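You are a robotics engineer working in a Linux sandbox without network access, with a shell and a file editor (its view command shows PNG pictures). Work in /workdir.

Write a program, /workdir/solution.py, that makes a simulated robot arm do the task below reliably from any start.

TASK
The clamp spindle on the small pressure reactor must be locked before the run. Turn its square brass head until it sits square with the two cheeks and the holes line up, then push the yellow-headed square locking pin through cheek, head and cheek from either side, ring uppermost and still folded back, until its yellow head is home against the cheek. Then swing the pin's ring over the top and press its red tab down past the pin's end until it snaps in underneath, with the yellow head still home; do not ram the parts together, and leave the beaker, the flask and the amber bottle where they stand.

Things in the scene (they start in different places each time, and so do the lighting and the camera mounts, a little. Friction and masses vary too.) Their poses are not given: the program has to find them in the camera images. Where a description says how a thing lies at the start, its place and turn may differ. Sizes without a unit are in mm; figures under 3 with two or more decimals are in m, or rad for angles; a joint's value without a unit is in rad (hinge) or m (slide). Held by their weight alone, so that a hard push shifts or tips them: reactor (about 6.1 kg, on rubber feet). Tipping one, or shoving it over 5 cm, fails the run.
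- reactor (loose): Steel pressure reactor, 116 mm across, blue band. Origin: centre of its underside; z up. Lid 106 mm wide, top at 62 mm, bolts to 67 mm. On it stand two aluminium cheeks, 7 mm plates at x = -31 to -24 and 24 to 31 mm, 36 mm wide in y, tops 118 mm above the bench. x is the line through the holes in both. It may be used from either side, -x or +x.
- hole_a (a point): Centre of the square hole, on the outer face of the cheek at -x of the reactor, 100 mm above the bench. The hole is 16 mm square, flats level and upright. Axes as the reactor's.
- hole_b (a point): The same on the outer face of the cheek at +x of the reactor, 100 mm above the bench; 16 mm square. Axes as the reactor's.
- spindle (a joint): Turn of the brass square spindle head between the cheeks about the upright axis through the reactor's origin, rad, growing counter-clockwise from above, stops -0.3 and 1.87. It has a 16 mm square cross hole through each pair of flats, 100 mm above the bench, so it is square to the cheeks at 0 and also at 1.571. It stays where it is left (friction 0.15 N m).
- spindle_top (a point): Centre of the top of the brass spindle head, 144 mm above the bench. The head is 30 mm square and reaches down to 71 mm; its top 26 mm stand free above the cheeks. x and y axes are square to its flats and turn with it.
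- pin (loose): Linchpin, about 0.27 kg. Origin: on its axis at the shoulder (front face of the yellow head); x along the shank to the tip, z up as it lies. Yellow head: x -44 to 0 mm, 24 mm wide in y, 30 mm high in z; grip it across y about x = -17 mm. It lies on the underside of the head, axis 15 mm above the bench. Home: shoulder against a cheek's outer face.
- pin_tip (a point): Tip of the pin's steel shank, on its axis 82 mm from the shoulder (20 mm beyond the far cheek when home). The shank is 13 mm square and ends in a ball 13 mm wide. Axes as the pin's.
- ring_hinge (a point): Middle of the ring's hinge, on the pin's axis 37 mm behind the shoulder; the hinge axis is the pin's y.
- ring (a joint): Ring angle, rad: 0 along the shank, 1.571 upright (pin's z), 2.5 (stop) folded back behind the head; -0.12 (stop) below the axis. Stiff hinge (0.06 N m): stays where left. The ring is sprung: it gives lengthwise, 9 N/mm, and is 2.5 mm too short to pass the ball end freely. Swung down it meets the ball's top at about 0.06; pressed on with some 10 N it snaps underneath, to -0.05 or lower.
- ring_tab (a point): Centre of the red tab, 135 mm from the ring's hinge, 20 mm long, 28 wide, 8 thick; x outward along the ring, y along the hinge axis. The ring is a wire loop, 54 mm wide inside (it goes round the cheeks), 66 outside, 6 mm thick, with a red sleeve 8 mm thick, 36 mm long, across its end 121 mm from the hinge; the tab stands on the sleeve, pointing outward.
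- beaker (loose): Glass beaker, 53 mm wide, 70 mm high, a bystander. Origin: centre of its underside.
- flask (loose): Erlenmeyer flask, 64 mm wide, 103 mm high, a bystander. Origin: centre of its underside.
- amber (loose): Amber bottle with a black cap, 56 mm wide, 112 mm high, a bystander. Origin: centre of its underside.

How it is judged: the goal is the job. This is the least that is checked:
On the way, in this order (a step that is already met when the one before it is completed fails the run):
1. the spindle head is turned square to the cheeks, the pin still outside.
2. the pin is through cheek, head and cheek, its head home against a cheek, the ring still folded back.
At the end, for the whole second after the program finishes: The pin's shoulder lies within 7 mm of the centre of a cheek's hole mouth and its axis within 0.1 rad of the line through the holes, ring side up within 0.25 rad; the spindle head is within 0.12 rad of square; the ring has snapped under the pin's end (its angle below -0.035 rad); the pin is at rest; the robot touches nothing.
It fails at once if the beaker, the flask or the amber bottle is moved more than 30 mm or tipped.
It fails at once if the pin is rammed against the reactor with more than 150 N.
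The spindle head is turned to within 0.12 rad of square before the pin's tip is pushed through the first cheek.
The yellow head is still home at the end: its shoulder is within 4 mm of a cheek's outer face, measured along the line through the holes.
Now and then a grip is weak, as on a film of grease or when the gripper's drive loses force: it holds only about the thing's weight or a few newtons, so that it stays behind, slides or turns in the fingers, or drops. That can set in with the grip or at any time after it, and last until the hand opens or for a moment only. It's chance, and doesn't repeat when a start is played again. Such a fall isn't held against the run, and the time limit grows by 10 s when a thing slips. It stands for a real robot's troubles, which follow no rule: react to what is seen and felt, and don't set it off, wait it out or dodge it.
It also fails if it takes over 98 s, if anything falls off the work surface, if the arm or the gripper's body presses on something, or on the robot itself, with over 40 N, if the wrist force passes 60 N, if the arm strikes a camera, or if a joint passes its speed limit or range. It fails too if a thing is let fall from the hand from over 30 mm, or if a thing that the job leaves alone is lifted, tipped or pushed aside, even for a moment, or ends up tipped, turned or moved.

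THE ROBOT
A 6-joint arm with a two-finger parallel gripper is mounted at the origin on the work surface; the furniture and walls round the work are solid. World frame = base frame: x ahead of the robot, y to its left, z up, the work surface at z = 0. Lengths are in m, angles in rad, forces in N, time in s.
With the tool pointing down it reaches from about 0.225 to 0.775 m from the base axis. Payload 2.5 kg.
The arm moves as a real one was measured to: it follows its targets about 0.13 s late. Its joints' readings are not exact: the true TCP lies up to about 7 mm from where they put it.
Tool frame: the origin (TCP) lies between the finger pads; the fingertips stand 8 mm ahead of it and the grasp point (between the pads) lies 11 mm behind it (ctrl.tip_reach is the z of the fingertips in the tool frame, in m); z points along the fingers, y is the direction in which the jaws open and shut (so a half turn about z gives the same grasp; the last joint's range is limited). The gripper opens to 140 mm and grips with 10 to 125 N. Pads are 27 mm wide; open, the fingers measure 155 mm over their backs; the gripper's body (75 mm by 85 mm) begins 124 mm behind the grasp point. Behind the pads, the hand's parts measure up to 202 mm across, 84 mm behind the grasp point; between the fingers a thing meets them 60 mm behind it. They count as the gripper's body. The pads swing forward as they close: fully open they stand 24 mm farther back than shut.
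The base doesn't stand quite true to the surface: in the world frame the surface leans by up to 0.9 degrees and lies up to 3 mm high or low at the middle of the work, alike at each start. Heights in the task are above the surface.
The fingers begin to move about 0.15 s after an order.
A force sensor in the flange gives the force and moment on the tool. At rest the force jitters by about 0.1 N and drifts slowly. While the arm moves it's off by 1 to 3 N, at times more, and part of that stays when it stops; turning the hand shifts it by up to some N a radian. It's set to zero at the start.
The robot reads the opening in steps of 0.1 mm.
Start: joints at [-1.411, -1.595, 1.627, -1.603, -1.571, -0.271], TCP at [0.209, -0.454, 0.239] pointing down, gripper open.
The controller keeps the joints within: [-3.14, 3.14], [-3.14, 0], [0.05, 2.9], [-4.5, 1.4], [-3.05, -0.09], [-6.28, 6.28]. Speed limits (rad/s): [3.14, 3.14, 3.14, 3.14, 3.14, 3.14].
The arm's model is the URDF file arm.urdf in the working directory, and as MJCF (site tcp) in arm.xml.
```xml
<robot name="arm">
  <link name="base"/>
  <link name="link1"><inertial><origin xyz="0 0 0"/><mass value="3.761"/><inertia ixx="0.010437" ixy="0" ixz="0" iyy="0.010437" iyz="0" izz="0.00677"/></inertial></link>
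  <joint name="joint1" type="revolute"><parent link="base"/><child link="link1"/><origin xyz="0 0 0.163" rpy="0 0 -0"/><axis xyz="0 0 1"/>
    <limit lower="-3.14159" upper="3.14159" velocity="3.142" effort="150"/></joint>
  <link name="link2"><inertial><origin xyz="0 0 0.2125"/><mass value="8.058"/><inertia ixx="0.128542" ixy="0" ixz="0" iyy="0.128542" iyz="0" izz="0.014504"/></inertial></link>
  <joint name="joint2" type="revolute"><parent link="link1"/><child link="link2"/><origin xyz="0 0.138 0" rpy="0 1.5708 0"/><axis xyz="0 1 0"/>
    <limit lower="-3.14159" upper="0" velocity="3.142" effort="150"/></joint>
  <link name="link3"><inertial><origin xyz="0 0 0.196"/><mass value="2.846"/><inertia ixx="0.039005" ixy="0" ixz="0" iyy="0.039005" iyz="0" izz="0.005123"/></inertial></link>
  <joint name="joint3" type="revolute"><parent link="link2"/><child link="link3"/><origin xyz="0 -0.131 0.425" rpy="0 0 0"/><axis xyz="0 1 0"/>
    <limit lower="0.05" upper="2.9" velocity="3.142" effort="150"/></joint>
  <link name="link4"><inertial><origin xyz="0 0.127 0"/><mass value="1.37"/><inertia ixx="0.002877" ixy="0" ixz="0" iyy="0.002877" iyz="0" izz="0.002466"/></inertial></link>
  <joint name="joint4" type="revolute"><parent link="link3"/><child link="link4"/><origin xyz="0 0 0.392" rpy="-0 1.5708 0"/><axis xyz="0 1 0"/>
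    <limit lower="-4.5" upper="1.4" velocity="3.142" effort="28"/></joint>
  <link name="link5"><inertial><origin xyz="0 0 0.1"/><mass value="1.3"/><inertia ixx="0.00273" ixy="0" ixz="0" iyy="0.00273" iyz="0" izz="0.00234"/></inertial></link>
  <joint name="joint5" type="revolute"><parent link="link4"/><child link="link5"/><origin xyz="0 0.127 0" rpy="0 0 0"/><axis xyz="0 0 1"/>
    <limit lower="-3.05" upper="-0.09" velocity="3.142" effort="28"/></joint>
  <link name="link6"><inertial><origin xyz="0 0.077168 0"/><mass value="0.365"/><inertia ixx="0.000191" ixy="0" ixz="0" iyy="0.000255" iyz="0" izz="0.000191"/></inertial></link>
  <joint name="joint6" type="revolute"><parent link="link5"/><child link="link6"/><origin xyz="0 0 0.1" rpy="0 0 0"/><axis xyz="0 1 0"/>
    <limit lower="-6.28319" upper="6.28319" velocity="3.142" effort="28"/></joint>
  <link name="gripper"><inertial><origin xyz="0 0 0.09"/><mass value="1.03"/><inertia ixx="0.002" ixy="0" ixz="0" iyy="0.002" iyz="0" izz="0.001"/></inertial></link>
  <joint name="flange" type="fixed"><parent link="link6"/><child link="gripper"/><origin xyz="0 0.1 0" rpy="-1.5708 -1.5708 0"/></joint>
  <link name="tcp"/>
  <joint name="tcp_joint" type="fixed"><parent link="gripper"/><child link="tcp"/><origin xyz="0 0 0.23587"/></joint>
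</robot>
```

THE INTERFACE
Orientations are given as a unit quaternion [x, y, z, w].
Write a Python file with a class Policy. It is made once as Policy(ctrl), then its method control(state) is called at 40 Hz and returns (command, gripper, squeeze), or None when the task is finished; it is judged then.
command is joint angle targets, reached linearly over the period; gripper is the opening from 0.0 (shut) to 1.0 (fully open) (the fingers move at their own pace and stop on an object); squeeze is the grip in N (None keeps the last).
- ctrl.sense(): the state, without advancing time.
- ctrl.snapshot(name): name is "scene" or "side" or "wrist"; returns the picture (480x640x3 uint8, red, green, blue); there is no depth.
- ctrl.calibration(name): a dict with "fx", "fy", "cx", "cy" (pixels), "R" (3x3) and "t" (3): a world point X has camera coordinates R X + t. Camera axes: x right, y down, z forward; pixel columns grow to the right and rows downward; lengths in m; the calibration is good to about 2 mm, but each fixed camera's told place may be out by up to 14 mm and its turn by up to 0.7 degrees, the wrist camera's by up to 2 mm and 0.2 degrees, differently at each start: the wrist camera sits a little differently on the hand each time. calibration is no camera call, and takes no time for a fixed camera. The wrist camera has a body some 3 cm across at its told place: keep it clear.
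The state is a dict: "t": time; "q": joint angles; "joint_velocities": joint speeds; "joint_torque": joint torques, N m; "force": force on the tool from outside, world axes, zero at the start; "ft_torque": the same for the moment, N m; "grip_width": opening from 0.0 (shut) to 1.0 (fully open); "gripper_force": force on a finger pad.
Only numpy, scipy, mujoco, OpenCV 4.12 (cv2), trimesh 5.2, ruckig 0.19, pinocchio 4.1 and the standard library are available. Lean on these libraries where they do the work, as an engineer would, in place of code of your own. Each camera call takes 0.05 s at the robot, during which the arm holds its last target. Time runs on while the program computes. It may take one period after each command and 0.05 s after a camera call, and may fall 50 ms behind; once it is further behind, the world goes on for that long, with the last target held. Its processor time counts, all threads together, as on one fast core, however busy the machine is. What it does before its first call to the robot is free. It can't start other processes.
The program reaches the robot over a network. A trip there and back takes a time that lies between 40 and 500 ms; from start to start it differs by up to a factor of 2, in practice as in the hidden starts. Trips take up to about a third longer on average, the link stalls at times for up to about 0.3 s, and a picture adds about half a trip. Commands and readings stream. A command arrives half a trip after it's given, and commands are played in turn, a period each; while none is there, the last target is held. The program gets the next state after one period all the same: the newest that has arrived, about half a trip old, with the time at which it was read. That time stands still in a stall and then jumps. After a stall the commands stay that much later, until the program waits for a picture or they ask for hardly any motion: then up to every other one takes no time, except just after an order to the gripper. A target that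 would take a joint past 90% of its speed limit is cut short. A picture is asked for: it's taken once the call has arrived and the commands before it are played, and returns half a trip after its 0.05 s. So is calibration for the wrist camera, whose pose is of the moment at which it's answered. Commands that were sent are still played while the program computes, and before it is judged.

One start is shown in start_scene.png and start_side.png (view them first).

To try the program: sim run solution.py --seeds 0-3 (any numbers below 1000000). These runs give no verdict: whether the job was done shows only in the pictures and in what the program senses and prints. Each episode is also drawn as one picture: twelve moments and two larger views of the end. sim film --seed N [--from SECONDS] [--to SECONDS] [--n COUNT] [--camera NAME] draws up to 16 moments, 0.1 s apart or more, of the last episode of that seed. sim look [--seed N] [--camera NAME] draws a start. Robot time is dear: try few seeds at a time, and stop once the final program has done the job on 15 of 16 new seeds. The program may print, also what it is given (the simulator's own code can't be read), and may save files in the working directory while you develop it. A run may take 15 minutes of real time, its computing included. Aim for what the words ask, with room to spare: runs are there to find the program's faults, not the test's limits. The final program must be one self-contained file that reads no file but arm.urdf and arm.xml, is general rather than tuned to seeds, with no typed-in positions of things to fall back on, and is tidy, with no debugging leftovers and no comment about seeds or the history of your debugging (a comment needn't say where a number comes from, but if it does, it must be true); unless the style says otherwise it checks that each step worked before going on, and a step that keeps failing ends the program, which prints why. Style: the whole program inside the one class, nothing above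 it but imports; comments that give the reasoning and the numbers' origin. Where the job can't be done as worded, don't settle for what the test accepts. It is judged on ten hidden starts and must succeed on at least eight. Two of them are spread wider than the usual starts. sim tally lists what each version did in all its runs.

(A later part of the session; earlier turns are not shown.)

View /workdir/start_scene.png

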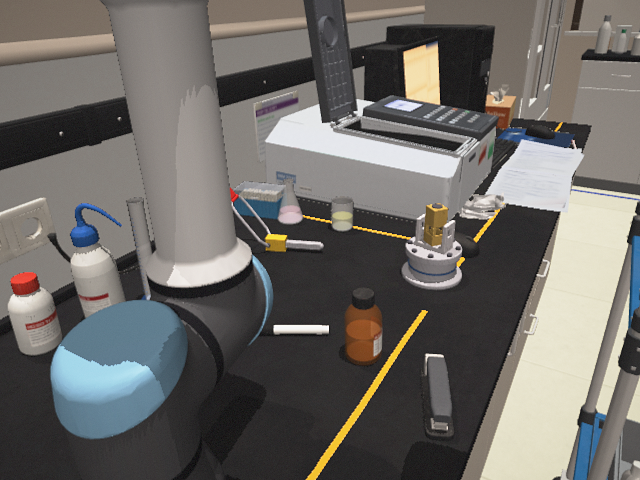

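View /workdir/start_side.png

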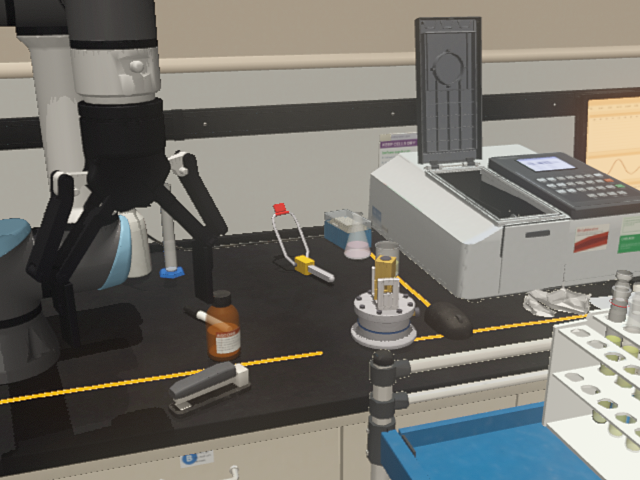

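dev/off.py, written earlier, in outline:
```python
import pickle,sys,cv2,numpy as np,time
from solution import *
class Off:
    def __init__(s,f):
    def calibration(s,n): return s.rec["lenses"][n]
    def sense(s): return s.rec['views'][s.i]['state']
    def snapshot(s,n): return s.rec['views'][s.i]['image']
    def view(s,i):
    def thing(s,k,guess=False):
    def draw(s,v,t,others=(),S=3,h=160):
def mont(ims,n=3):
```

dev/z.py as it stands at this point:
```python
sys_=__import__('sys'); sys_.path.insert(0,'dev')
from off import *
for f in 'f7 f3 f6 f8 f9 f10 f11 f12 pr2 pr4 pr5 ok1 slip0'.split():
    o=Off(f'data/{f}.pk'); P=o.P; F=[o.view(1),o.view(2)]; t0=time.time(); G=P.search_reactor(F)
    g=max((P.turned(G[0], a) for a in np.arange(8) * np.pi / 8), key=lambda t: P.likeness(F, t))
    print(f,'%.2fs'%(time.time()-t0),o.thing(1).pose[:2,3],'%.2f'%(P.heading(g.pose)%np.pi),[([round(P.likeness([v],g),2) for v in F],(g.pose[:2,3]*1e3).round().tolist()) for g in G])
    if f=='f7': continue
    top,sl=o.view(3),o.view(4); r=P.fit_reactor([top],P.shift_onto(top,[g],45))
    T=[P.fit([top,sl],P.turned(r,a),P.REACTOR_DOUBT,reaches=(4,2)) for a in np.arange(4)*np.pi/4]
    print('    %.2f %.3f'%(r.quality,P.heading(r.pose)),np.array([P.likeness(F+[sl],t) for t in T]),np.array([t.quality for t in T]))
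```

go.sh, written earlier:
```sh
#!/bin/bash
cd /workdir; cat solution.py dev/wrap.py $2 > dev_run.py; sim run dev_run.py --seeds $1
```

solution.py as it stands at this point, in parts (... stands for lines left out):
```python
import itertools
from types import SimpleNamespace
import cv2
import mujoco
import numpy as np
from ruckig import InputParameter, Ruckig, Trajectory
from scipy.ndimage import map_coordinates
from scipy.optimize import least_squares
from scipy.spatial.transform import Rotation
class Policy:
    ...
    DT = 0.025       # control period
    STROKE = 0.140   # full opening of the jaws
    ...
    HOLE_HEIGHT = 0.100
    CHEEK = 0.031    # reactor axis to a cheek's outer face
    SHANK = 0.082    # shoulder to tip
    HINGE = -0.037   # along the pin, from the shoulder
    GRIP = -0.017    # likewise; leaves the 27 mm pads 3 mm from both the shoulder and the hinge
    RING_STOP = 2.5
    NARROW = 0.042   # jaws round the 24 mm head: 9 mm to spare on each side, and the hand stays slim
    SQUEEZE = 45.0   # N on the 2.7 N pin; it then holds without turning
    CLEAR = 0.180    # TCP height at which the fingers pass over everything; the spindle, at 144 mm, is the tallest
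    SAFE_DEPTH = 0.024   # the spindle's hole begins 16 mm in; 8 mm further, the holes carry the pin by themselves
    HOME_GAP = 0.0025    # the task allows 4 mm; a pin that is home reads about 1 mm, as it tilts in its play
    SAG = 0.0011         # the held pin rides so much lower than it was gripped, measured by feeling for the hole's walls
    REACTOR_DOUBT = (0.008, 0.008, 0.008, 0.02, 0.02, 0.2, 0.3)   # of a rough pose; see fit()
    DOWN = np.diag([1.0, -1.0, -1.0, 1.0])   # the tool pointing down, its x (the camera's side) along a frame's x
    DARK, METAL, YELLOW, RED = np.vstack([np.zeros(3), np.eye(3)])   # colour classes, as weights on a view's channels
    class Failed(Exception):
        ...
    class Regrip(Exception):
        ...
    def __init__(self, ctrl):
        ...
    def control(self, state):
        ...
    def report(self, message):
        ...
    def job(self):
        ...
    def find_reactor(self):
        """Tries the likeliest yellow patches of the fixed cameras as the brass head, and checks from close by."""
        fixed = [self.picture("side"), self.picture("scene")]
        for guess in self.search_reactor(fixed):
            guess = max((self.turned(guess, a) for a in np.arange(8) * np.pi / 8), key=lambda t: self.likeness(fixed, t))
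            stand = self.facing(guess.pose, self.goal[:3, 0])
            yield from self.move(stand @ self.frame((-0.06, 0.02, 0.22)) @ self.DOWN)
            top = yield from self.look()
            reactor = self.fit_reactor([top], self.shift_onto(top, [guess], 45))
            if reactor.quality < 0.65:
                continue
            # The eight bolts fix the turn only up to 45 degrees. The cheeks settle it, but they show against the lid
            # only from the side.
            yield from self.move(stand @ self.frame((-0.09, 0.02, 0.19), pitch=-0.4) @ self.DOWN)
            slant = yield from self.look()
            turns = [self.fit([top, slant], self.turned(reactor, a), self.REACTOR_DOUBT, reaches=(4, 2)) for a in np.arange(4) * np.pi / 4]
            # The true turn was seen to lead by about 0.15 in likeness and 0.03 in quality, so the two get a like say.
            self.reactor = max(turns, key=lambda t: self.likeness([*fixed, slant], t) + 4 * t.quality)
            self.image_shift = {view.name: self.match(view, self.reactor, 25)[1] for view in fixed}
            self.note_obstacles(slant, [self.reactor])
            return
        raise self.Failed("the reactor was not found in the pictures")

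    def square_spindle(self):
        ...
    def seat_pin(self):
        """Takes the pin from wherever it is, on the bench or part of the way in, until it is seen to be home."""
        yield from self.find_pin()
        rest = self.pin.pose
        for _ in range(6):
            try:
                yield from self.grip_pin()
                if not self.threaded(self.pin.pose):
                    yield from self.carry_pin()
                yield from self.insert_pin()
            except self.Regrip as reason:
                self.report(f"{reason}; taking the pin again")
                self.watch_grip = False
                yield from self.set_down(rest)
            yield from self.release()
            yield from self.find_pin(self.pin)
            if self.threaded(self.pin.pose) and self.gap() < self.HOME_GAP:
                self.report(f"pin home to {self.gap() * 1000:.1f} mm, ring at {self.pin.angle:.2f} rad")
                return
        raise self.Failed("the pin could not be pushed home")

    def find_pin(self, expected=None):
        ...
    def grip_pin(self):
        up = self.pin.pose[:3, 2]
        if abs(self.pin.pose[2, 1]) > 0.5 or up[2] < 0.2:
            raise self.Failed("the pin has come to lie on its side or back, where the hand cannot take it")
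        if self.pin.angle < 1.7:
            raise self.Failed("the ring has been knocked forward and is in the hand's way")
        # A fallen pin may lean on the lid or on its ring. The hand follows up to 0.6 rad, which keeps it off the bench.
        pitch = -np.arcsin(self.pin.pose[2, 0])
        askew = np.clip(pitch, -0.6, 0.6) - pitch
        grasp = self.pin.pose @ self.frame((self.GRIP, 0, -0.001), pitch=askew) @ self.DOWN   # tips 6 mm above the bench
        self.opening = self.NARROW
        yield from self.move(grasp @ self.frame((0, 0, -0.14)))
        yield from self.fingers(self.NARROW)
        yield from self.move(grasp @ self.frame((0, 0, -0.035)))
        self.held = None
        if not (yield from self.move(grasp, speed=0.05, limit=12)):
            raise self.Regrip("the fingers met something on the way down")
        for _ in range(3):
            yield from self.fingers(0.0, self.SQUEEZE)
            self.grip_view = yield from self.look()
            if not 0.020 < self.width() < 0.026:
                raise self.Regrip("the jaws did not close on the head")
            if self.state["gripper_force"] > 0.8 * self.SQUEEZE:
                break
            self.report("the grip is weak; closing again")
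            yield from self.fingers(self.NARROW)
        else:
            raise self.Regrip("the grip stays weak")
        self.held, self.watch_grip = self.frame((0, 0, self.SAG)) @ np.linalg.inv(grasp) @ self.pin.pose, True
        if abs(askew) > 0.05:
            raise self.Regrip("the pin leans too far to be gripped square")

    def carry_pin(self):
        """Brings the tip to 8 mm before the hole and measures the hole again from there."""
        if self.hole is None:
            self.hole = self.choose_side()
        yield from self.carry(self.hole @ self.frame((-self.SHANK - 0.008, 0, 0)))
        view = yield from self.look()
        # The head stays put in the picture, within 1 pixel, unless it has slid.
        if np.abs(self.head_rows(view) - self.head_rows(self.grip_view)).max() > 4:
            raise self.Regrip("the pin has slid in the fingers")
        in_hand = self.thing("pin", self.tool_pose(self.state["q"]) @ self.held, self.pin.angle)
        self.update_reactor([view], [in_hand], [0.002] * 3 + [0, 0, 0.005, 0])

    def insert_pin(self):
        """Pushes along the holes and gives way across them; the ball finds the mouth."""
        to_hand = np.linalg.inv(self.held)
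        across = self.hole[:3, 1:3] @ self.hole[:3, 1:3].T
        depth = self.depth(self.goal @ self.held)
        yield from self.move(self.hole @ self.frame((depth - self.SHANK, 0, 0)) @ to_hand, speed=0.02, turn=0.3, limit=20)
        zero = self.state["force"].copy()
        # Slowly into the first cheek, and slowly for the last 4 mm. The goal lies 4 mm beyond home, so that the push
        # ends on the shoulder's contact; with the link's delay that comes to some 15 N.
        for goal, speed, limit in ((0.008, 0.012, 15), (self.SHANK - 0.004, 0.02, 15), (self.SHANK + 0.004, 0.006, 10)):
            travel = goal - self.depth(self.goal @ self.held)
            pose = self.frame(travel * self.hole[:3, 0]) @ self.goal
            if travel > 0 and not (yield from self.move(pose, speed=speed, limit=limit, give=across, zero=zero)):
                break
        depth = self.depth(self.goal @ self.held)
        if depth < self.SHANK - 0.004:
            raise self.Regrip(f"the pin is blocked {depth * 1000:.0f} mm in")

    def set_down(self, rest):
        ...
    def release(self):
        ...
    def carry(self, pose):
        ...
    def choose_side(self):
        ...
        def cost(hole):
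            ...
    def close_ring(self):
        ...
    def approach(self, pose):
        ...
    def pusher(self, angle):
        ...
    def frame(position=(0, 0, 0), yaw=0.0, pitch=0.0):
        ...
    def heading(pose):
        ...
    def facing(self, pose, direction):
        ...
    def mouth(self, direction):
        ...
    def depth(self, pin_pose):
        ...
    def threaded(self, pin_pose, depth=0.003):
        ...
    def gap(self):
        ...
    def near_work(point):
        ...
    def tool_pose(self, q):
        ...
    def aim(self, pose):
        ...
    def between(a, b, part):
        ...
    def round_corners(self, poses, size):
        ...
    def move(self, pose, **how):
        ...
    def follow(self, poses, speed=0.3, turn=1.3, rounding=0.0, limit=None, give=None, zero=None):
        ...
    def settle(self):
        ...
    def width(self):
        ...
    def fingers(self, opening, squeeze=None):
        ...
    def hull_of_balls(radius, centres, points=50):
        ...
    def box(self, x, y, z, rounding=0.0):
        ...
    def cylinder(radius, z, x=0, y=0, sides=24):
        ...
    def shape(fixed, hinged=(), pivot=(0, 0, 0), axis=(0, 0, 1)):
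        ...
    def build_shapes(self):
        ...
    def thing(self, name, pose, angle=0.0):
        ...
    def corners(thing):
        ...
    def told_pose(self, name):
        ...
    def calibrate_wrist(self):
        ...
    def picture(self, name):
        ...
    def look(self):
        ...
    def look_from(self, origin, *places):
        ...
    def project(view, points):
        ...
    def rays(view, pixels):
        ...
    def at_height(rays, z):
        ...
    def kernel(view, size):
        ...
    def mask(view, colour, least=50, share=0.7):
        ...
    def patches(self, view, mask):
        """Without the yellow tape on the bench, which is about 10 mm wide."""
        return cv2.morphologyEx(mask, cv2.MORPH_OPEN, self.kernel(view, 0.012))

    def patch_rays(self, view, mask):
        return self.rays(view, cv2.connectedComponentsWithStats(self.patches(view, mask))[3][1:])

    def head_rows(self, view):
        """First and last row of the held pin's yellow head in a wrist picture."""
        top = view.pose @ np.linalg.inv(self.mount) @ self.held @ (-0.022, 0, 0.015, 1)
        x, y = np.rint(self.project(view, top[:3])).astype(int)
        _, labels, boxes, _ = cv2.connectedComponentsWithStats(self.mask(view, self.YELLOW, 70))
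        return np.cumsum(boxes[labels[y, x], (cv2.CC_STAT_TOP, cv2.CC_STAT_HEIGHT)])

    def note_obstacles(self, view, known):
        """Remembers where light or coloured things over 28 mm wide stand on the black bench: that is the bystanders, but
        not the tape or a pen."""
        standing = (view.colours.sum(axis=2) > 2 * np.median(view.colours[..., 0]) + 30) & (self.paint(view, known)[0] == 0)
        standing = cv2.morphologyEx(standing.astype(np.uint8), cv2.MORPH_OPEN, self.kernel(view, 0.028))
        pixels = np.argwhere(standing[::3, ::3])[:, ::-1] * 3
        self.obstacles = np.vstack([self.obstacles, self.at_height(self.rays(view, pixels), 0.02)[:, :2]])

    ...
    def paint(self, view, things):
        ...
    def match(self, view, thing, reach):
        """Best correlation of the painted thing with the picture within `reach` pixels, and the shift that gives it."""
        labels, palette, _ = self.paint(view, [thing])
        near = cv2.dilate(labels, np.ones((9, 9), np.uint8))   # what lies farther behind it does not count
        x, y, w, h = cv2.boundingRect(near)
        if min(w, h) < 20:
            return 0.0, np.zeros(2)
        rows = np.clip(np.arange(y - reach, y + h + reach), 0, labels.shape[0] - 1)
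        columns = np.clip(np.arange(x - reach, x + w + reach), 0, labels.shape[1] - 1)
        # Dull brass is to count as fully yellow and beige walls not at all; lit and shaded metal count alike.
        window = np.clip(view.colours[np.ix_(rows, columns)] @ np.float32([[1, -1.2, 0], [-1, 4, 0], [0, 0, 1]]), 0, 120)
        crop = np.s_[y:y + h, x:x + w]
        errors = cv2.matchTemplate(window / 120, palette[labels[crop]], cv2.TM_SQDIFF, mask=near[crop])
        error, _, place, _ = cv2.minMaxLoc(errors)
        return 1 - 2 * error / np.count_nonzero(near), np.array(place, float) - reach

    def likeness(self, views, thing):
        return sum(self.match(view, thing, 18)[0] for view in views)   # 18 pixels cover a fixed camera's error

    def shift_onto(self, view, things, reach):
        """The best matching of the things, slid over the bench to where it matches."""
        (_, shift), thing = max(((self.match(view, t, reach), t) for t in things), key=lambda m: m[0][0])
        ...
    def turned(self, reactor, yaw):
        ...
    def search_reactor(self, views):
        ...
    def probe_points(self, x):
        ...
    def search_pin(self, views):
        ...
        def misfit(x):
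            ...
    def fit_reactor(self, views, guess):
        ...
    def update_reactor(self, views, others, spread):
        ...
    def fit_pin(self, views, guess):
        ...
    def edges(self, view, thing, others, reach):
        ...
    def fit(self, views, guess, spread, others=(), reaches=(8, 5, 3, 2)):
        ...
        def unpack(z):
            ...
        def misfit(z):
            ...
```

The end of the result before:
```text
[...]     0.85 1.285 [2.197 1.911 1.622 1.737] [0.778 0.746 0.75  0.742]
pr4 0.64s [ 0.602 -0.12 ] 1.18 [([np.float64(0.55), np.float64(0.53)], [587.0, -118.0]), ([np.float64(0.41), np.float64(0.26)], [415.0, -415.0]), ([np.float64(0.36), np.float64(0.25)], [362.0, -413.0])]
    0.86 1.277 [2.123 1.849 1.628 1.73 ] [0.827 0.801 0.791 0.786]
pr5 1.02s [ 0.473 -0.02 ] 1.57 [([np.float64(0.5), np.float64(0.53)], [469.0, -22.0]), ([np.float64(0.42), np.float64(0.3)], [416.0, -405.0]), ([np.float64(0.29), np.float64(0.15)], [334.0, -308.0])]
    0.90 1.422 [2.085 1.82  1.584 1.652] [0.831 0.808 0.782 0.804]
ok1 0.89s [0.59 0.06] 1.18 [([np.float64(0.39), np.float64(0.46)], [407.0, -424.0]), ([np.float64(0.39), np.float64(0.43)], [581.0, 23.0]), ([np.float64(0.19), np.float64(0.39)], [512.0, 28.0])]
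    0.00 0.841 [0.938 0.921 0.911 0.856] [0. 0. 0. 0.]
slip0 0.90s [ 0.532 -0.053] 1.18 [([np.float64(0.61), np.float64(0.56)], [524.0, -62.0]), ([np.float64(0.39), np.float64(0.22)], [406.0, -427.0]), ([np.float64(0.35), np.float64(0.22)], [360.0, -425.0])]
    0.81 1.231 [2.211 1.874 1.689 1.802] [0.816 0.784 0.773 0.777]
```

```bash
cd /workdir; cat > dev/z.py <<'E'
sys_=__import__('sys'); sys_.path.insert(0,'dev')
from off import *
from multiprocessing import Pool
def mk(W,clip,dil,meth):
    def match(self, view, thing, reach):
        labels, palette, _ = self.paint(view, [thing])
        near = cv2.dilate(labels, np.ones((dil, dil), np.uint8))
        x, y, w, h = cv2.boundingRect(near)
        if min(w, h) < 20: return 0.0, np.zeros(2)
        rows = np.clip(np.arange(y - reach, y + h + reach), 0, labels.shape[0] - 1)
        columns = np.clip(np.arange(x - reach, x + w + reach), 0, labels.shape[1] - 1)
        window = np.clip(view.colours[np.ix_(rows, columns)] @ np.float32([[1, -1.2, 0], [-1, 4, 0], [0, 0, 1]])/clip, 0, 1)
        crop = np.s_[y:y + h, x:x + w]; k=np.float32([1,W,W])
        if meth:
            _,sc,_,place=cv2.minMaxLoc(np.nan_to_num(cv2.matchTemplate(window*k, palette[labels[crop]]*k, cv2.TM_CCOEFF_NORMED, mask=near[crop]),posinf=0)); return sc,np.array(place, float) - reach
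        error, _, place, _ = cv2.minMaxLoc(cv2.matchTemplate(window*k, palette[labels[crop]]*k, cv2.TM_SQDIFF, mask=near[crop]))
        return 1 - 2 * error / np.count_nonzero(near), np.array(place, float) - reach
    return match
def job(a):
    Policy.match=mk(*a); M=[];D=[];E=[]
    for f in 'f7 f3 f6 f8 f9 f10 f11 f12 pr2 pr4 pr5 ok1 slip0'.split():
        o=Off(f'data/{f}.pk'); P=o.P; F=[o.view(1),o.view(2)]; G=P.search_reactor(F); true=o.thing(1).pose[:2,3] if f!='f7' else np.array([.565,.0])
        d=np.array([np.linalg.norm(g.pose[:2,3]-true) for g in G]); sc=np.array([P.likeness(F,g) for g in G])
        M.append(np.max(sc[d<.045],initial=-9)-np.max(sc[d>.1],initial=0)); E.append(d[0]*1e3)
        if f=='f7': continue
        top,sl=o.view(3),o.view(4); r=P.fit_reactor([top],P.shift_onto(top,[P.thing('reactor',P.frame((*true,0),1.57),.8)],45))
        S=np.array([P.likeness(F+[sl],P.turned(r,a)) for a in np.arange(4)*np.pi/4]); D.append(S[0]-S[1:].max())
    return '%s\n find %s\n err %s\n turn %s'%(a,np.round(M,2),np.round(E),np.round(D,2))
with Pool(4) as p:
    for r in p.map(job,[(2,120,9,0),(2,90,9,0),(3,90,9,0),(2,90,13,0),(2,120,9,1),(2,90,9,1),(1,120,9,1),(3,120,9,1)]): print(r)
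E
OMP_NUM_THREADS=1 python dev/z.py
```

```text
(2, 120, 9, 0)
 find [ 0.25 -0.05  0.5   0.33  0.02  0.13 -0.25  0.28  0.44  0.47  0.22 -0.09  0.66]
 err [ 2. 28. 22.  6. 19. 12. 17. 19. 10. 20.  4. 38. 17.]
 turn [0.45 0.62 0.57 0.52 0.43 0.64 0.56 0.66 0.62 0.59 0.54 0.69]
(2, 90, 9, 0)
 find [ 0.18 -0.19  0.33  0.15 -0.06  0.01 -0.45  0.24  0.36  0.38  0.12 -9.    0.52]
 err [ 2. 32. 19.  5. 19. 20. 17. 19. 10. 27.  4. 54. 17.]
 turn [0.47 0.61 0.59 0.54 0.44 0.63 0.54 0.65 0.59 0.58 0.56 0.68]
(3, 90, 9, 0)
 find [-0.97 -1.75 -0.79 -1.19 -1.42 -1.2  -2.45 -0.98 -0.71 -0.62 -1.3  -1.52 -0.37]
 err [  2.  32.  19.   5.  19.  20. 284.  19.  10.  20.   4.  43.  17.]
 turn [0.89 1.18 1.15 1.06 0.88 1.22 1.06 1.28 1.14 1.1  1.08 1.26]
(2, 90, 13, 0)
 find [ 0.16 -0.25  0.33  0.17 -0.1  -0.09 -0.46  0.22  0.36  0.35  0.04 -0.15  0.45]
 err [  2.  32.  19.   6.  19.  20. 212.  15.  12.  27.   4.  43.  17.]
 turn [0.42 0.55 0.52 0.47 0.39 0.55 0.5  0.58 0.54 0.52 0.49 0.61]
(2, 120, 9, 1)
 find [0.51 0.57 0.62 0.54 0.61 0.51 0.53 0.64 0.68 0.76 0.53 0.4  0.78]
 err [ 2. 28. 21.  6. 10. 17. 17. 15. 10. 14.  8. 38. 17.]
 turn [0.14 0.19 0.22 0.18 0.12 0.2  0.17 0.2  0.19 0.19 0.18 0.21]
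(2, 90, 9, 1)
 find [0.55 0.54 0.6  0.55 0.57 0.46 0.45 0.65 0.64 0.76 0.54 0.41 0.75]
 err [ 2. 28. 22.  5. 10. 12. 17. 19. 10. 20.  4. 38. 17.]
 turn [0.14 0.18 0.21 0.17 0.11 0.19 0.16 0.19 0.17 0.18 0.18 0.19]
(1, 120, 9, 1)
 find [0.19 0.19 0.54 0.41 0.26 0.45 0.41 0.45 0.46 0.42 0.44 0.24 0.44]
 err [ 6. 17. 21.  6.  9. 17. 18. 19. 16. 15.  4. 38. 12.]
 turn [0.15 0.19 0.21 0.18 0.09 0.2  0.16 0.19 0.19 0.19 0.17 0.21]
(3, 120, 9, 1)
 find [0.47 0.51 0.63 0.52 0.6  0.52 0.52 0.62 0.71 0.8  0.52 0.43 0.8 ]
 err [ 2. 28. 21.  6. 10. 30. 17. 19. 10. 20. 27. 20. 17.]
 turn [0.14 0.2  0.23 0.19 0.13 0.21 0.18 0.22 0.19 0.2  0.18 0.21]
```

```bash
cd /workdir; python - <<'E'
s=open('solution.py').read()
a=s.index("        # Dull brass is to count"); b=s.index("    def likeness")
s=s[:a]+'''        # Dull brass is to count as fully yellow and beige walls not at all, lit and shaded metal alike, and colours double.
        window = np.clip(view.colours[np.ix_(rows, columns)] @ np.float32([[1, -1.2, 0], [-1, 4, 0], [0, 0, 1]]), 0, 120)
        crop, weights = np.s_[y:y + h, x:x + w], np.float32([1, 2, 2])
        scores = cv2.matchTemplate(window * weights, palette[labels[crop]] * weights, cv2.TM_CCOEFF_NORMED, mask=near[crop])
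        _, score, _, place = cv2.minMaxLoc(np.where(np.abs(scores) <= 1, scores, 0))   # a blank window divides by zero
        return score, np.array(place, float) - reach

'''+s[b:]
s=s.replace("lead by about 0.15 in likeness and 0.03 in quality","lead by about 0.18 in likeness and 0.03 in quality")
open('solution.py','w').write(s)
E
dev/go.sh 3,6,7,9 | grep -v "drawn\|printed"
```

```text
seed 3: ran (47.55 s, 2.69 s of it while the program computed)
  peaks (forces smoothed over 0.04 s; joint_speed as a share of its limit): {'wrist_N': 12.79, 'joint_speed': 0.36}
     13.1 s: spindle square to 0.008 rad
     16.5   #9 pin v[9, 10] q=0.76 at [528.1 130.3  16.9] yaw -1.460 tilt [ 0.001 -0.007] ang 2.467 | d [-0.7  0.8 -1. ] [-0.002  0.017  0.013]
     16.5   #10 pin v[9, 10] q=0.76 at [528.2 130.3  16.9] yaw -1.460 tilt [-0.001 -0.01 ] ang 2.469 | d [-0.   0.   1.4] [-0.     0.    -0.001]
              pin quality 0.76
              rows [250 358]
              rows [249 358]
     29.4   inserted: pin in hole frame [ 0.035 -0.157 -0.517] F [-10.652  -0.602  -1.931]
     33.1   #14 pin v[13, 14] q=0.69 at [610.9 -37.1  98. ] yaw -1.377 tilt [-0.003  0.032] ang 2.523 | d [0.1 0.3 0.7] [-0.006  0.007  0.002]
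              pin quality 0.69
     33.1 s: pin home to 1.3 mm, ring at 2.52 rad
     46.0   #17 pin v[15, 16] q=0.60 at [610.4 -37.9  98.5] yaw -1.383 tilt [-0.006  0.037] ang -0.118 | d [0.1 0.3 0.8] [-0.004  0.002 -0.003]
              pin quality 0.60
     46.0 s: ring at -0.118 rad, pin home to 0.5 mm
    saved data/r_985119.pk
seed 6: ran (50.63 s, 2.59 s of it while the program computed)
  peaks (forces smoothed over 0.04 s; joint_speed as a share of its limit): {'wrist_N': 17.47, 'joint_speed': 0.32}
     14.1 s: spindle square to -0.000 rad
     18.2   #9 pin v[9, 10] q=0.80 at [507.7 257.5  19.8] yaw -1.491 tilt [-0.004  0.013] ang 2.165 | d [0.4 0.  6. ] [ 0.013  0.027 -0.001]
     18.2   #10 pin v[9, 10] q=0.81 at [507.7 257.6  18.9] yaw -1.489 tilt [-0.002 -0.011] ang 2.188 | d [-0.1  0.1  1.6] [-0.     0.     0.001]
              pin quality 0.81
              rows [251 359]
              rows [249 360]
     31.6   inserted: pin in hole frame [-0.052 -0.179 -0.212] F [-10.284   0.569  -1.551]
     36.0   #14 pin v[13, 14] q=0.72 at [547.1  56.8  99. ] yaw -1.655 tilt [0.002 0.031] ang 2.254 | d [0.  0.3 0.7] [0.    0.006 0.003]
              pin quality 0.72
     36.0 s: pin home to 1.5 mm, ring at 2.25 rad
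     49.1   #17 pin v[15, 16] q=0.62 at [546.1  55.7  99.6] yaw -1.663 tilt [-0.001  0.031] ang -0.114 | d [0.1 0.  0.9] [ 0.003  0.006 -0.005]
              pin quality 0.62
     49.1 s: ring at -0.114 rad, pin home to 0.3 mm
    saved data/r_870919.pk
seed 7: ran (49.48 s, 2.69 s of it while the program computed)
  peaks (forces smoothed over 0.04 s; joint_speed as a share of its limit): {'wrist_N': 13.33, 'joint_speed': 0.57}
     14.1 s: spindle square to 0.009 rad
     17.7   #9 pin v[9, 10] q=0.76 at [554.5 295.1  19.5] yaw -1.097 tilt [-0.001 -0.01 ] ang 2.303 | d [4.2 0.7 1.6] [0.03  0.024 0.006]
     17.7   #10 pin v[9, 10] q=0.76 at [554.4 295.1  19.3] yaw -1.096 tilt [ 0.001 -0.012] ang 2.305 | d [-0.   0.   1.3] [ 0. -0.  0.]
              pin quality 0.76
              rows [250 358]
              rows [249 359]
     31.1   inserted: pin in hole frame [-0.045 -0.212 -0.268] F [-9.151  0.814 -3.024]
     35.1   #14 pin v[13, 14] q=0.68 at [582.7  17.8  98.4] yaw -1.758 tilt [0.011 0.031] ang 2.380 | d [0.1 0.2 0.6] [-0.002  0.005  0.003]
              pin quality 0.68
     35.1 s: pin home to 1.3 mm, ring at 2.38 rad
     47.9   #17 pin v[15, 16] q=0.63 at [581.8  17.   99.4] yaw -1.766 tilt [0.012 0.03 ] ang -0.121 | d [ 0.2 -0.   1.1] [-0.003  0.005 -0.006]
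              pin quality 0.63
     47.9 s: ring at -0.121 rad, pin home to 0.4 mm
    saved data/r_809423.pk
seed 9: stopped at 98.01 s: out of time (98.01 s, 3.7 s of it while the program computed)
  peaks (forces smoothed over 0.04 s; joint_speed as a share of its limit): {'wrist_N': 7.84, 'joint_speed': 0.36}
     13.9 s: spindle square to 0.000 rad
     17.3   #9 pin v[9, 10] q=0.80 at [466.9 216.9  19.8] yaw -1.858 tilt [0.01  0.016] ang 2.271 | d [ 3.3 -0.4 -0.5] [ 0.025 -0.023 -0.025]
     17.3   #10 pin v[9, 10] q=0.79 at [467.1 217.1  18.7] yaw -1.859 tilt [ 0.    -0.008] ang 2.294 | d [-0.2  0.1  2.3] [-0.    -0.    -0.001]
              pin quality 0.79
              rows [264 358]
              rows [249 369]
     23.3 s: the pin has slid in the fingers; taking the pin again
     30.9   #11 pin v[13, 14] q=0.80 at [467.1 216.7  19.4] yaw -1.859 tilt [0.007 0.008] ang 2.281 | d [ 1.  -0.4  1. ] [-0.002 -0.018 -0.   ]
     30.9   #12 pin v[13, 14] q=0.81 at [467.2 216.9  18.7] yaw -1.860 tilt [ 0.    -0.008] ang 2.297 | d [-0.2  0.1  2.3] [-0.     0.    -0.001]
              pin quality 0.81
              rows [264 358]
              rows [249 368]
     36.9 s: the pin has slid in the fingers; taking the pin again
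     44.3   #13 pin v[17, 18] q=0.81 at [467.1 216.6  19.9] yaw -1.860 tilt [0.011 0.02 ] ang 2.273 | d [ 0.3 -0.4  1.5] [-0.001 -0.03  -0.001]
     44.3   #14 pin v[17, 18] q=0.82 at [467.2 216.8  18.7] yaw -1.860 tilt [ 0.    -0.008] ang 2.300 | d [-0.2  0.1  2.3] [ 0.  0. -0.]
              pin quality 0.82
              rows [264 358]
              rows [249 367]
     50.1 s: the pin has slid in the fingers; taking the pin again
     57.8   #15 pin v[21, 22] q=0.77 at [467.1 216.6  19.9] yaw -1.860 tilt [0.01  0.019] ang 2.279 | d [ 0.3 -0.4  1.4] [-0.001 -0.029 -0.001]
     57.8   #16 pin v[21, 22] q=0.77 at [467.2 216.8  18.6] yaw -1.860 tilt [ 0.    -0.008] ang 2.305 | d [-0.3  0.1  2.2] [ 0.  0. -0.]
              pin quality 0.77
              rows [264 358]
              rows [249 368]
     63.9 s: the pin has slid in the fingers; taking the pin again
     71.5   #17 pin v[25, 26] q=0.81 at [467.  216.6  20.2] yaw -1.860 tilt [0.012 0.024] ang 2.276 | d [ 1.1 -0.4  1.7] [-0.001 -0.034 -0.001]
     71.5   #18 pin v[25, 26] q=0.81 at [467.2 216.8  18.8] yaw -1.860 tilt [ 0.    -0.008] ang 2.307 | d [-0.2  0.1  2.4] [ 0.  0. -0.]
              pin quality 0.81
              rows [264 358]
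              rows [249 368]
     77.4 s: the pin has slid in the fingers; taking the pin again
     84.9   #19 pin v[29, 30] q=0.79 at [467.1 216.7  19.8] yaw -1.859 tilt [0.009 0.015] ang 2.287 | d [ 0.2 -0.4  1.3] [-0.001 -0.024 -0.001]
     84.9   #20 pin v[29, 30] q=0.80 at [467.2 216.9  18.8] yaw -1.860 tilt [ 0.    -0.008] ang 2.309 | d [-0.2  0.1  2.4] [-0.     0.    -0.001]
              pin quality 0.80
              rows [264 358]
              rows [249 367]
     91.0 s: the pin has slid in the fingers; taking the pin again
    saved data/r_909534.pk
4 run
```

```bash
cd /workdir; cp data/r_909534.pk data/s9.pk; cp data/r_985119.pk data/s3.pk; cp data/r_870919.pk data/s6.pk; cp data/r_809423.pk data/s7.pk; cat > dev/z.py <<'E'
sys_=__import__('sys'); sys_.path.insert(0,'dev')
from off import *
ims=[]
for f in ('s9','s6','s3'):
  o=Off(f'data/{f}.pk')
  for i in (11,12):
    v=o.view(i); ims.append(cv2.resize(v.image[200:400,200:340,::-1],None,fx=3,fy=3,interpolation=0)); print(f,i,v.colours[244:268:2,293,1],v.colours[352:374:2,265,1],v.colours[352:374:2,265,0])
mont(ims,6)
E
python dev/z.py
```

View /workdir/m.png

```text
s9 11 [ 15.  18.  26. 112. 110. 115. 116. 120. 121. 124. 136. 144.] [209. 211. 203.  69.  51.  50.  49.  46.  44.  42.  41.] [ 46.  44.  52. 107. 109. 109. 104. 106. 107. 106. 106.]
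s9 12 [  7.   6.   8.  54.  54.  57.  55.  55.  56.  54.  98. 194.] [223. 219. 188.  12.   8.   9.   8.   9.   9.   6.   7.] [ 8. 12. 13. 27. 30. 27. 29. 24. 26. 28. 29.]
s6 11 [  0.   0.   0. 178. 194. 199. 195. 197. 199. 200. 198. 217.] [216. 216. 221. 180.   0.   0.   0.   0.   0.   0.   0.] [ 39.  39.  34.  75.  99.  99. 102. 100. 100. 101. 100.]
s6 12 [  0.   0.   0.  67.  74.  72.  73.  79.  75.  78.  75. 135.] [227. 227. 232. 122.   0.   0.   0.   0.   0.   0.   0.] [10. 11.  5. 23. 30. 30. 29. 29. 30. 29. 29.]
s3 11 [  0.   0.  17. 185. 186. 185. 185. 188. 189. 184. 187. 184.] [186. 184. 188.  61.   0.   0.   0.   0.   0.   0.   0.] [ 68.  70.  67. 135. 143. 143. 144. 143. 143. 144. 145.]
s3 12 [ 0.  0.  6. 73. 80. 83. 83. 85. 79. 82. 80. 90.] [91. 91. 90. 20.  2.  3.  0.  0.  1.  0.  0.] [14. 12. 16. 34. 37. 36. 36. 37. 36. 34. 33.]
```

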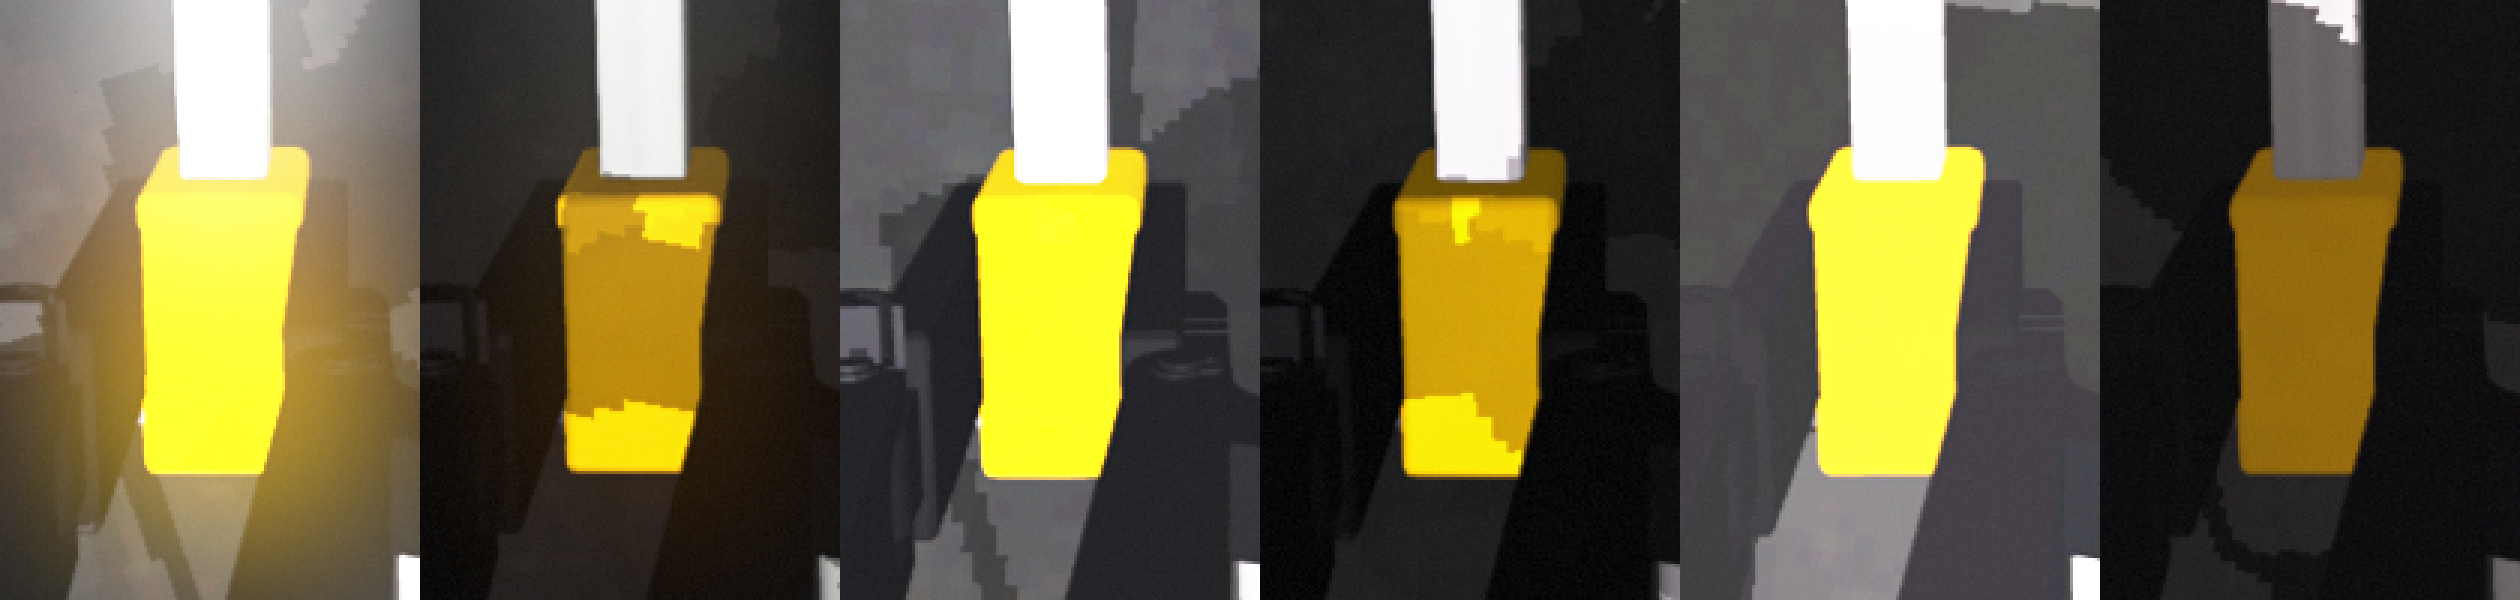

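```bash
cd /workdir; python - <<'E'
s=open('solution.py').read()
def rep(a,b):
    global s
    assert s.count(a)==1,(s.count(a),a); s=s.replace(a,b)
a=s.index('    def head_rows'); b=s.index('    def note_obstacles')
s=s[:a]+s[b:]
rep('''        for _ in range(3):
            yield from self.fingers(0.0, self.SQUEEZE)
            self.grip_view = yield from self.look()
            if not''','''        for _ in range(3):
            yield from self.fingers(0.0, self.SQUEEZE)
            view = yield from self.look()
            if not''')
rep('''        if abs(askew) > 0.05:
            raise self.Regrip("the pin leans too far to be gripped square")
''','''        if abs(askew) > 0.05:
            raise self.Regrip("the pin leans too far to be gripped square")
        self.check_held(view)

    def check_held(self, view):
        """Spots about 6 pixels inside the head's front and back must be yellow, or it has slid by 3 to 5 mm. Only
        missing yellow counts, since glare and the tape add some."""
        pose = self.tool_pose(self.state["q"]) @ self.held
        spots = self.project(view, (np.array([(0, 0.0095, -0.004, 1), (-0.041, -0.002, 0.015, 1)]) @ pose.T)[:, :3])
        if not all(self.mask(view, self.YELLOW, 25, 0.45)[y, x] for x, y in np.rint(spots).astype(int)):
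            raise self.Regrip("the pin has slid in the fingers")
''')
rep('''        # The head stays put in the picture, within 1 pixel, unless it has slid.
        if np.abs(self.head_rows(view) - self.head_rows(self.grip_view)).max() > 4:
            raise self.Regrip("the pin has slid in the fingers")
''','''        self.check_held(view)
''')
rep("        for _ in range(6):\n            try:","        for _ in range(5):\n            try:")
open('solution.py','w').write(s)
w=open('dev/wrap.py').read()
a=w.index('    def head_rows'); b=w.index('    def insert_pin'); w=w[:a]+w[b:]
open('dev/wrap.py','w').write(w)
E
cat > dev/z.py <<'E'
sys_=__import__('sys'); sys_.path.insert(0,'dev')
from off import *
for f,k,ids in (('s9',10,(11,12)),('s6',10,(11,12)),('s3',10,(11,12)),('s7',10,(11,12)),('pr2',5,(11,12)),('pr4',5,(11,12)),('ok1',5,(11,14,17,20)),('slip0',5,(11,14)),('slip1',5,(11,14))):
  o=Off(f'data/{f}.pk'); P=o.P; P.held=P.frame((0,0,P.SAG))@np.linalg.inv(P.frame((P.GRIP,0,-.001))@P.DOWN); out=[]
  for i in ids:
    v=o.view(i); pose=P.tool_pose(P.state['q'])@P.held; sp=np.rint(P.project(v,(np.array([(0, 0.0095, -0.004, 1), (-0.041, -0.002, 0.015, 1)]) @ pose.T)[:, :3])).astype(int)
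    m=P.mask(v,P.YELLOW,25,.45); (x,y),(x2,y2)=sp
    out.append([int(np.argmin(m[y::-1,x])),int(np.argmin(m[y,x::-1])),int(np.argmin(m[y,x:])),int(np.argmin(m[y2:,x2]))])
  print(f,out)
E
python dev/z.py
cat > dev/fault_t.py <<'E'

_B2=Policy
class Policy(_B2):
    MODE='@M@'
    def choose_side(s):
        h=super().choose_side()
        return s.mouth(-h[:3,0]) if s.MODE=='far' else h
    def control(s,st):
        t0=getattr(s,'_t0',None)
        if t0 is None and s.held is not None and s.hole is not None:
            p=s.tool_pose(st['q'])@s.held; d=s.depth(p); near=s.threaded(p,-.012)
            if {'lid':near,'carry':p[2,3]>.125 and np.linalg.norm(st['joint_velocities'])>.3 and np.linalg.norm((p-s.pin.pose)[:2,3])>.03,'weak35':near and d>.035,'weak12':near and d>.012,'open12':near and d>.012,'weakcarry':p[2,3]>.1}.get(s.MODE):
                t0=s._t0=st['t']; print('%5.1f INJECT'%t0,s.MODE)
        on=t0 is not None and st['t']<t0+.6
        if on and 'weak' in s.MODE: st=dict(st,gripper_force=20.)
        r=super().control(st)
        if r and on and 'weak' not in s.MODE: r=(r[0],.2,r[2])
        return r
E
f(){ sed "s/@M@/$1/" dev/fault_t.py > dev/fault.py; dev/go.sh $2 dev/fault.py | grep -v "printed"; }; f lid 9; f open12 8; f weak35 10
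```

```text
s9 [[4, 4, 3, 18], [5, 4, 4, 6]]
s6 [[6, 5, 3, 7], [6, 5, 3, 7]]
s3 [[6, 5, 3, 7], [6, 5, 4, 6]]
s7 [[6, 5, 4, 7], [5, 5, 4, 6]]
pr2 [[6, 6, 3, 7], [6, 5, 3, 6]]
pr4 [[6, 6, 3, 6], [6, 5, 3, 6]]
ok1 [[4, 4, 3, 8], [5, 4, 4, 6], [5, 4, 4, 6], [5, 4, 4, 6]]
slip0 [[5, 4, 3, 8], [9, 5, 49, 0]]
slip1 [[5, 5, 3, 8], [9, 5, 49, 0]]
seed 9: ran (73.63 s, 4.02 s of it while the program computed)
  peaks (forces smoothed over 0.04 s; joint_speed as a share of its limit): {'wrist_N': 12.87, 'joint_speed': 0.43}
     14.0 s: spindle square to 0.001 rad
     17.3   #9 pin v[9, 10] q=0.80 at [466.9 216.9  19.9] yaw -1.858 tilt [0.012 0.02 ] ang 2.266 | d [ 3.6 -0.1 -0. ] [ 0.022 -0.027 -0.026]
     17.3   #10 pin v[9, 10] q=0.80 at [467.  217.1  18.7] yaw -1.858 tilt [ 0.    -0.009] ang 2.295 | d [-0.2  0.1  2.3] [-0.     0.    -0.001]
              pin quality 0.80
     22.5 INJECT lid
     22.8 s: the grip went weak; taking the pin again
     28.6   #11 pin v[12, 13] q=0.01 at [426.8 273.9  69.2] yaw -1.412 tilt [ 0.463 -0.301] ang 1.932 | d [-28.1 -35.7  25.1] [-0.488  0.324  0.442]
              pin quality 0.00
     29.1   #12 pin v[12, 13] q=0.80 at [570.6 124.7  43.1] yaw -1.360 tilt [-0.125  0.683] ang 2.429 | d [ 5.7 -6.3  4.4] [-0.016  0.069 -0.069]
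              pin quality 0.78
     29.1   #13 pin v[12, 13] q=0.80 at [570.6 124.7  43.1] yaw -1.360 tilt [-0.125  0.683] ang 2.428 | d [ 1.7 -0.  -0.9] [-0.01   0.084  0.006]
              pin quality 0.78
     29.1   #14 pin v[12, 13] q=0.79 at [570.6 124.7  43. ] yaw -1.360 tilt [-0.125  0.682] ang 2.429 | d [ 6.6 -2.2  3.1] [-0.024  0.074 -0.002]
              pin quality 0.77
     29.1   #15 pin v[12, 13] q=0.80 at [570.6 124.7  43.1] yaw -1.360 tilt [-0.125  0.683] ang 2.429 | d [ 4.5 -2.4  4.1] [ 0.006  0.045 -0.021]
              pin quality 0.78
     34.2 s: the pin leans too far to be gripped square; taking the pin again
     42.0   #16 pin v[17, 18] q=0.83 at [467.  216.2  19.4] yaw -1.844 tilt [0.007 0.   ] ang 2.441 | d [0.8 1.8 0.7] [-0.004 -0.01   0.015]
     42.0   #17 pin v[17, 18] q=0.82 at [467.1 216.3  18.9] yaw -1.845 tilt [ 0.    -0.009] ang 2.449 | d [-0.1  0.1  2.5] [-0.     0.    -0.001]
              pin quality 0.82
     55.2   inserted: pin in hole frame [ 0.242 -0.189 -0.406] F [-9.66  -1.149 -1.257]
     59.2   #21 pin v[21, 22] q=0.66 at [588.6  27.4  99.4] yaw -1.372 tilt [-0.002  0.03 ] ang 2.526 | d [0.1 0.5 0.8] [-0.006  0.01   0.005]
              pin quality 0.66
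     59.2 s: pin home to 1.3 mm, ring at 2.53 rad
     72.0   #24 pin v[23, 24] q=0.61 at [587.9  26.5  99.3] yaw -1.378 tilt [-0.003  0.033] ang -0.114 | d [0.1 0.3 1. ] [-0.005  0.007 -0.002]
              pin quality 0.61
     72.0 s: ring at -0.114 rad, pin home to 0.4 mm
    saved data/r_909534.pk
seed 9 drawn, picture: /workdir/pics/film_23_9.png
1 run
seed 8: ran (67.2 s, 3.93 s of it while the program computed)
  peaks (forces smoothed over 0.04 s; joint_speed as a share of its limit): {'wrist_N': 6.29, 'joint_speed': 0.41}
     13.7 s: spindle square to -0.002 rad
     17.6   #9 pin v[9, 10] q=0.80 at [465.  248.1  19.2] yaw -1.845 tilt [ 0.003 -0.012] ang 2.307 | d [ 0.7 -0.1 -2.1] [ 0.003  0.044 -0.014]
     17.6   #10 pin v[9, 10] q=0.81 at [465.  248.1  19.4] yaw -1.845 tilt [ 0.003 -0.009] ang 2.304 | d [ 0.  -0.   2.4] [-0.  0. -0.]
              pin quality 0.81
     26.7 INJECT open12
     27.1   inserted: pin in hole frame [-55.833  -0.      0.   ] F [-1.457 -1.036 -0.296]
     27.1 s: the grip went weak; taking the pin again
     31.2   #14 pin v[13, 14] q=0.16 at [546.1  21.6  75.5] yaw -1.371 tilt [-0.012  0.31 ] ang 2.702 | d [ 0.1 -0.6 -0.1] [-0.049  0.012 -0.001]
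              pin quality 0.00
     31.8   #15 pin v[13, 14] q=0.78 at [548.1  16.2  37.8] yaw -1.353 tilt [-0.146  0.69 ] ang 2.393 | d [-4.6  0.5 -6.3] [ 0.006  0.074 -0.003]
              pin quality 0.72
     31.8   #16 pin v[13, 14] q=0.78 at [548.1  16.3  38.1] yaw -1.353 tilt [-0.146  0.693] ang 2.392 | d [ 2.9 -0.6 -1.7] [ 0.088  0.09  -0.06 ]
              pin quality 0.72
     31.8   #17 pin v[13, 14] q=0.78 at [548.1  16.2  37.9] yaw -1.352 tilt [-0.145  0.689] ang 2.399 | d [ 3.3 -0.5 -1.8] [ 0.093  0.081 -0.062]
              pin quality 0.72
     31.8   #18 pin v[13, 14] q=0.78 at [548.1  16.2  37.7] yaw -1.352 tilt [-0.145  0.688] ang 2.398 | d [-0.7 -2.7  3.2] [ 0.06  -0.231 -0.063]
              pin quality 0.72
     36.4 s: the jaws did not close on the head; taking the pin again
     40.9   #19 pin v[18, 19] q=0.74 at [548.7  17.   39. ] yaw -1.352 tilt [-0.15   0.701] ang 2.387 | d [ 0.2 -0.1  1. ] [ 0.002 -0.012  0.001]
              pin quality 0.69
     44.7 s: the jaws did not close on the head; taking the pin again
     49.1   #20 pin v[21, 22] q=0.70 at [549.3  17.5  39.2] yaw -1.350 tilt [-0.155  0.712] ang 2.362 | d [-0.1 -0.   0.4] [ 0.002 -0.018  0.001]
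              pin quality 0.65
     52.8 s: the jaws did not close on the head; taking the pin again
     57.4   #21 pin v[24, 25] q=0.72 at [550.2  17.3  39.5] yaw -1.344 tilt [-0.153  0.705] ang 2.379 | d [ 0.5  0.  -0. ] [-0.001  0.01   0.004]
              pin quality 0.66
     61.2 s: the jaws did not close on the head; taking the pin again
     65.6   #22 pin v[27, 28] q=0.73 at [550.8  17.3  39.1] yaw -1.344 tilt [-0.155  0.698] ang 2.385 | d [-0.1 -0.2 -0.4] [ 0.004  0.01  -0.   ]
              pin quality 0.68
     65.6 s: giving up: the pin could not be pushed home
    saved data/r_073634.pk
seed 8 drawn, picture: /workdir/pics/film_24_8.png
1 run
seed 10: ran (58.06 s, 3.05 s of it while the program computed)
  peaks (forces smoothed over 0.04 s; joint_speed as a share of its limit): {'wrist_N': 6.89, 'joint_speed': 0.54}
     14.7 s: spindle square to 0.003 rad
     18.4   #9 pin v[9, 10] q=0.76 at [476.7 275.4  19.5] yaw -0.822 tilt [-0.012 -0.003] ang 2.343 | d [3.5 0.9 7.6] [0.132 0.034 0.07 ]
     18.4   #10 pin v[9, 10] q=0.77 at [476.7 275.5  19. ] yaw -0.820 tilt [-0.002 -0.01 ] ang 2.353 | d [-0.1  0.   2.2] [-0.     0.     0.002]
              pin quality 0.77
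     28.9 INJECT weak35
     28.9   inserted: pin in hole frame [-40.333   0.      0.   ] F [-0.421  0.173 -2.982]
     28.9 s: the grip went weak; taking the pin again
     33.0   #14 pin v[13, 14] q=0.72 at [630.4  83.5  94.6] yaw -1.490 tilt [-0.004  0.064] ang 2.530 | d [0.1 0.3 0. ] [-0.004  0.014  0.007]
              pin quality 0.72
     40.0   inserted: pin in hole frame [-1.7  0.   0. ] F [-1.698 -0.937 -1.836]
     40.0 s: the grip went weak; taking the pin again
     43.5   #17 pin v[16, 17] q=0.64 at [633.8  43.9  99. ] yaw -1.490 tilt [0.005 0.032] ang 2.518 | d [0.1 1.  0.7] [-0.01   0.007  0.007]
              pin quality 0.64
     43.5 s: pin home to 1.4 mm, ring at 2.52 rad
     56.4   #20 pin v[18, 19] q=0.66 at [633.   42.9  99.3] yaw -1.497 tilt [0.009 0.038] ang -0.125 | d [0.1 0.8 0.9] [-0.015  0.002 -0.003]
              pin quality 0.66
     56.4 s: ring at -0.125 rad, pin home to 0.4 mm
    saved data/r_785184.pk
seed 10 drawn, picture: /workdir/pics/film_25_10.png
1 run
```

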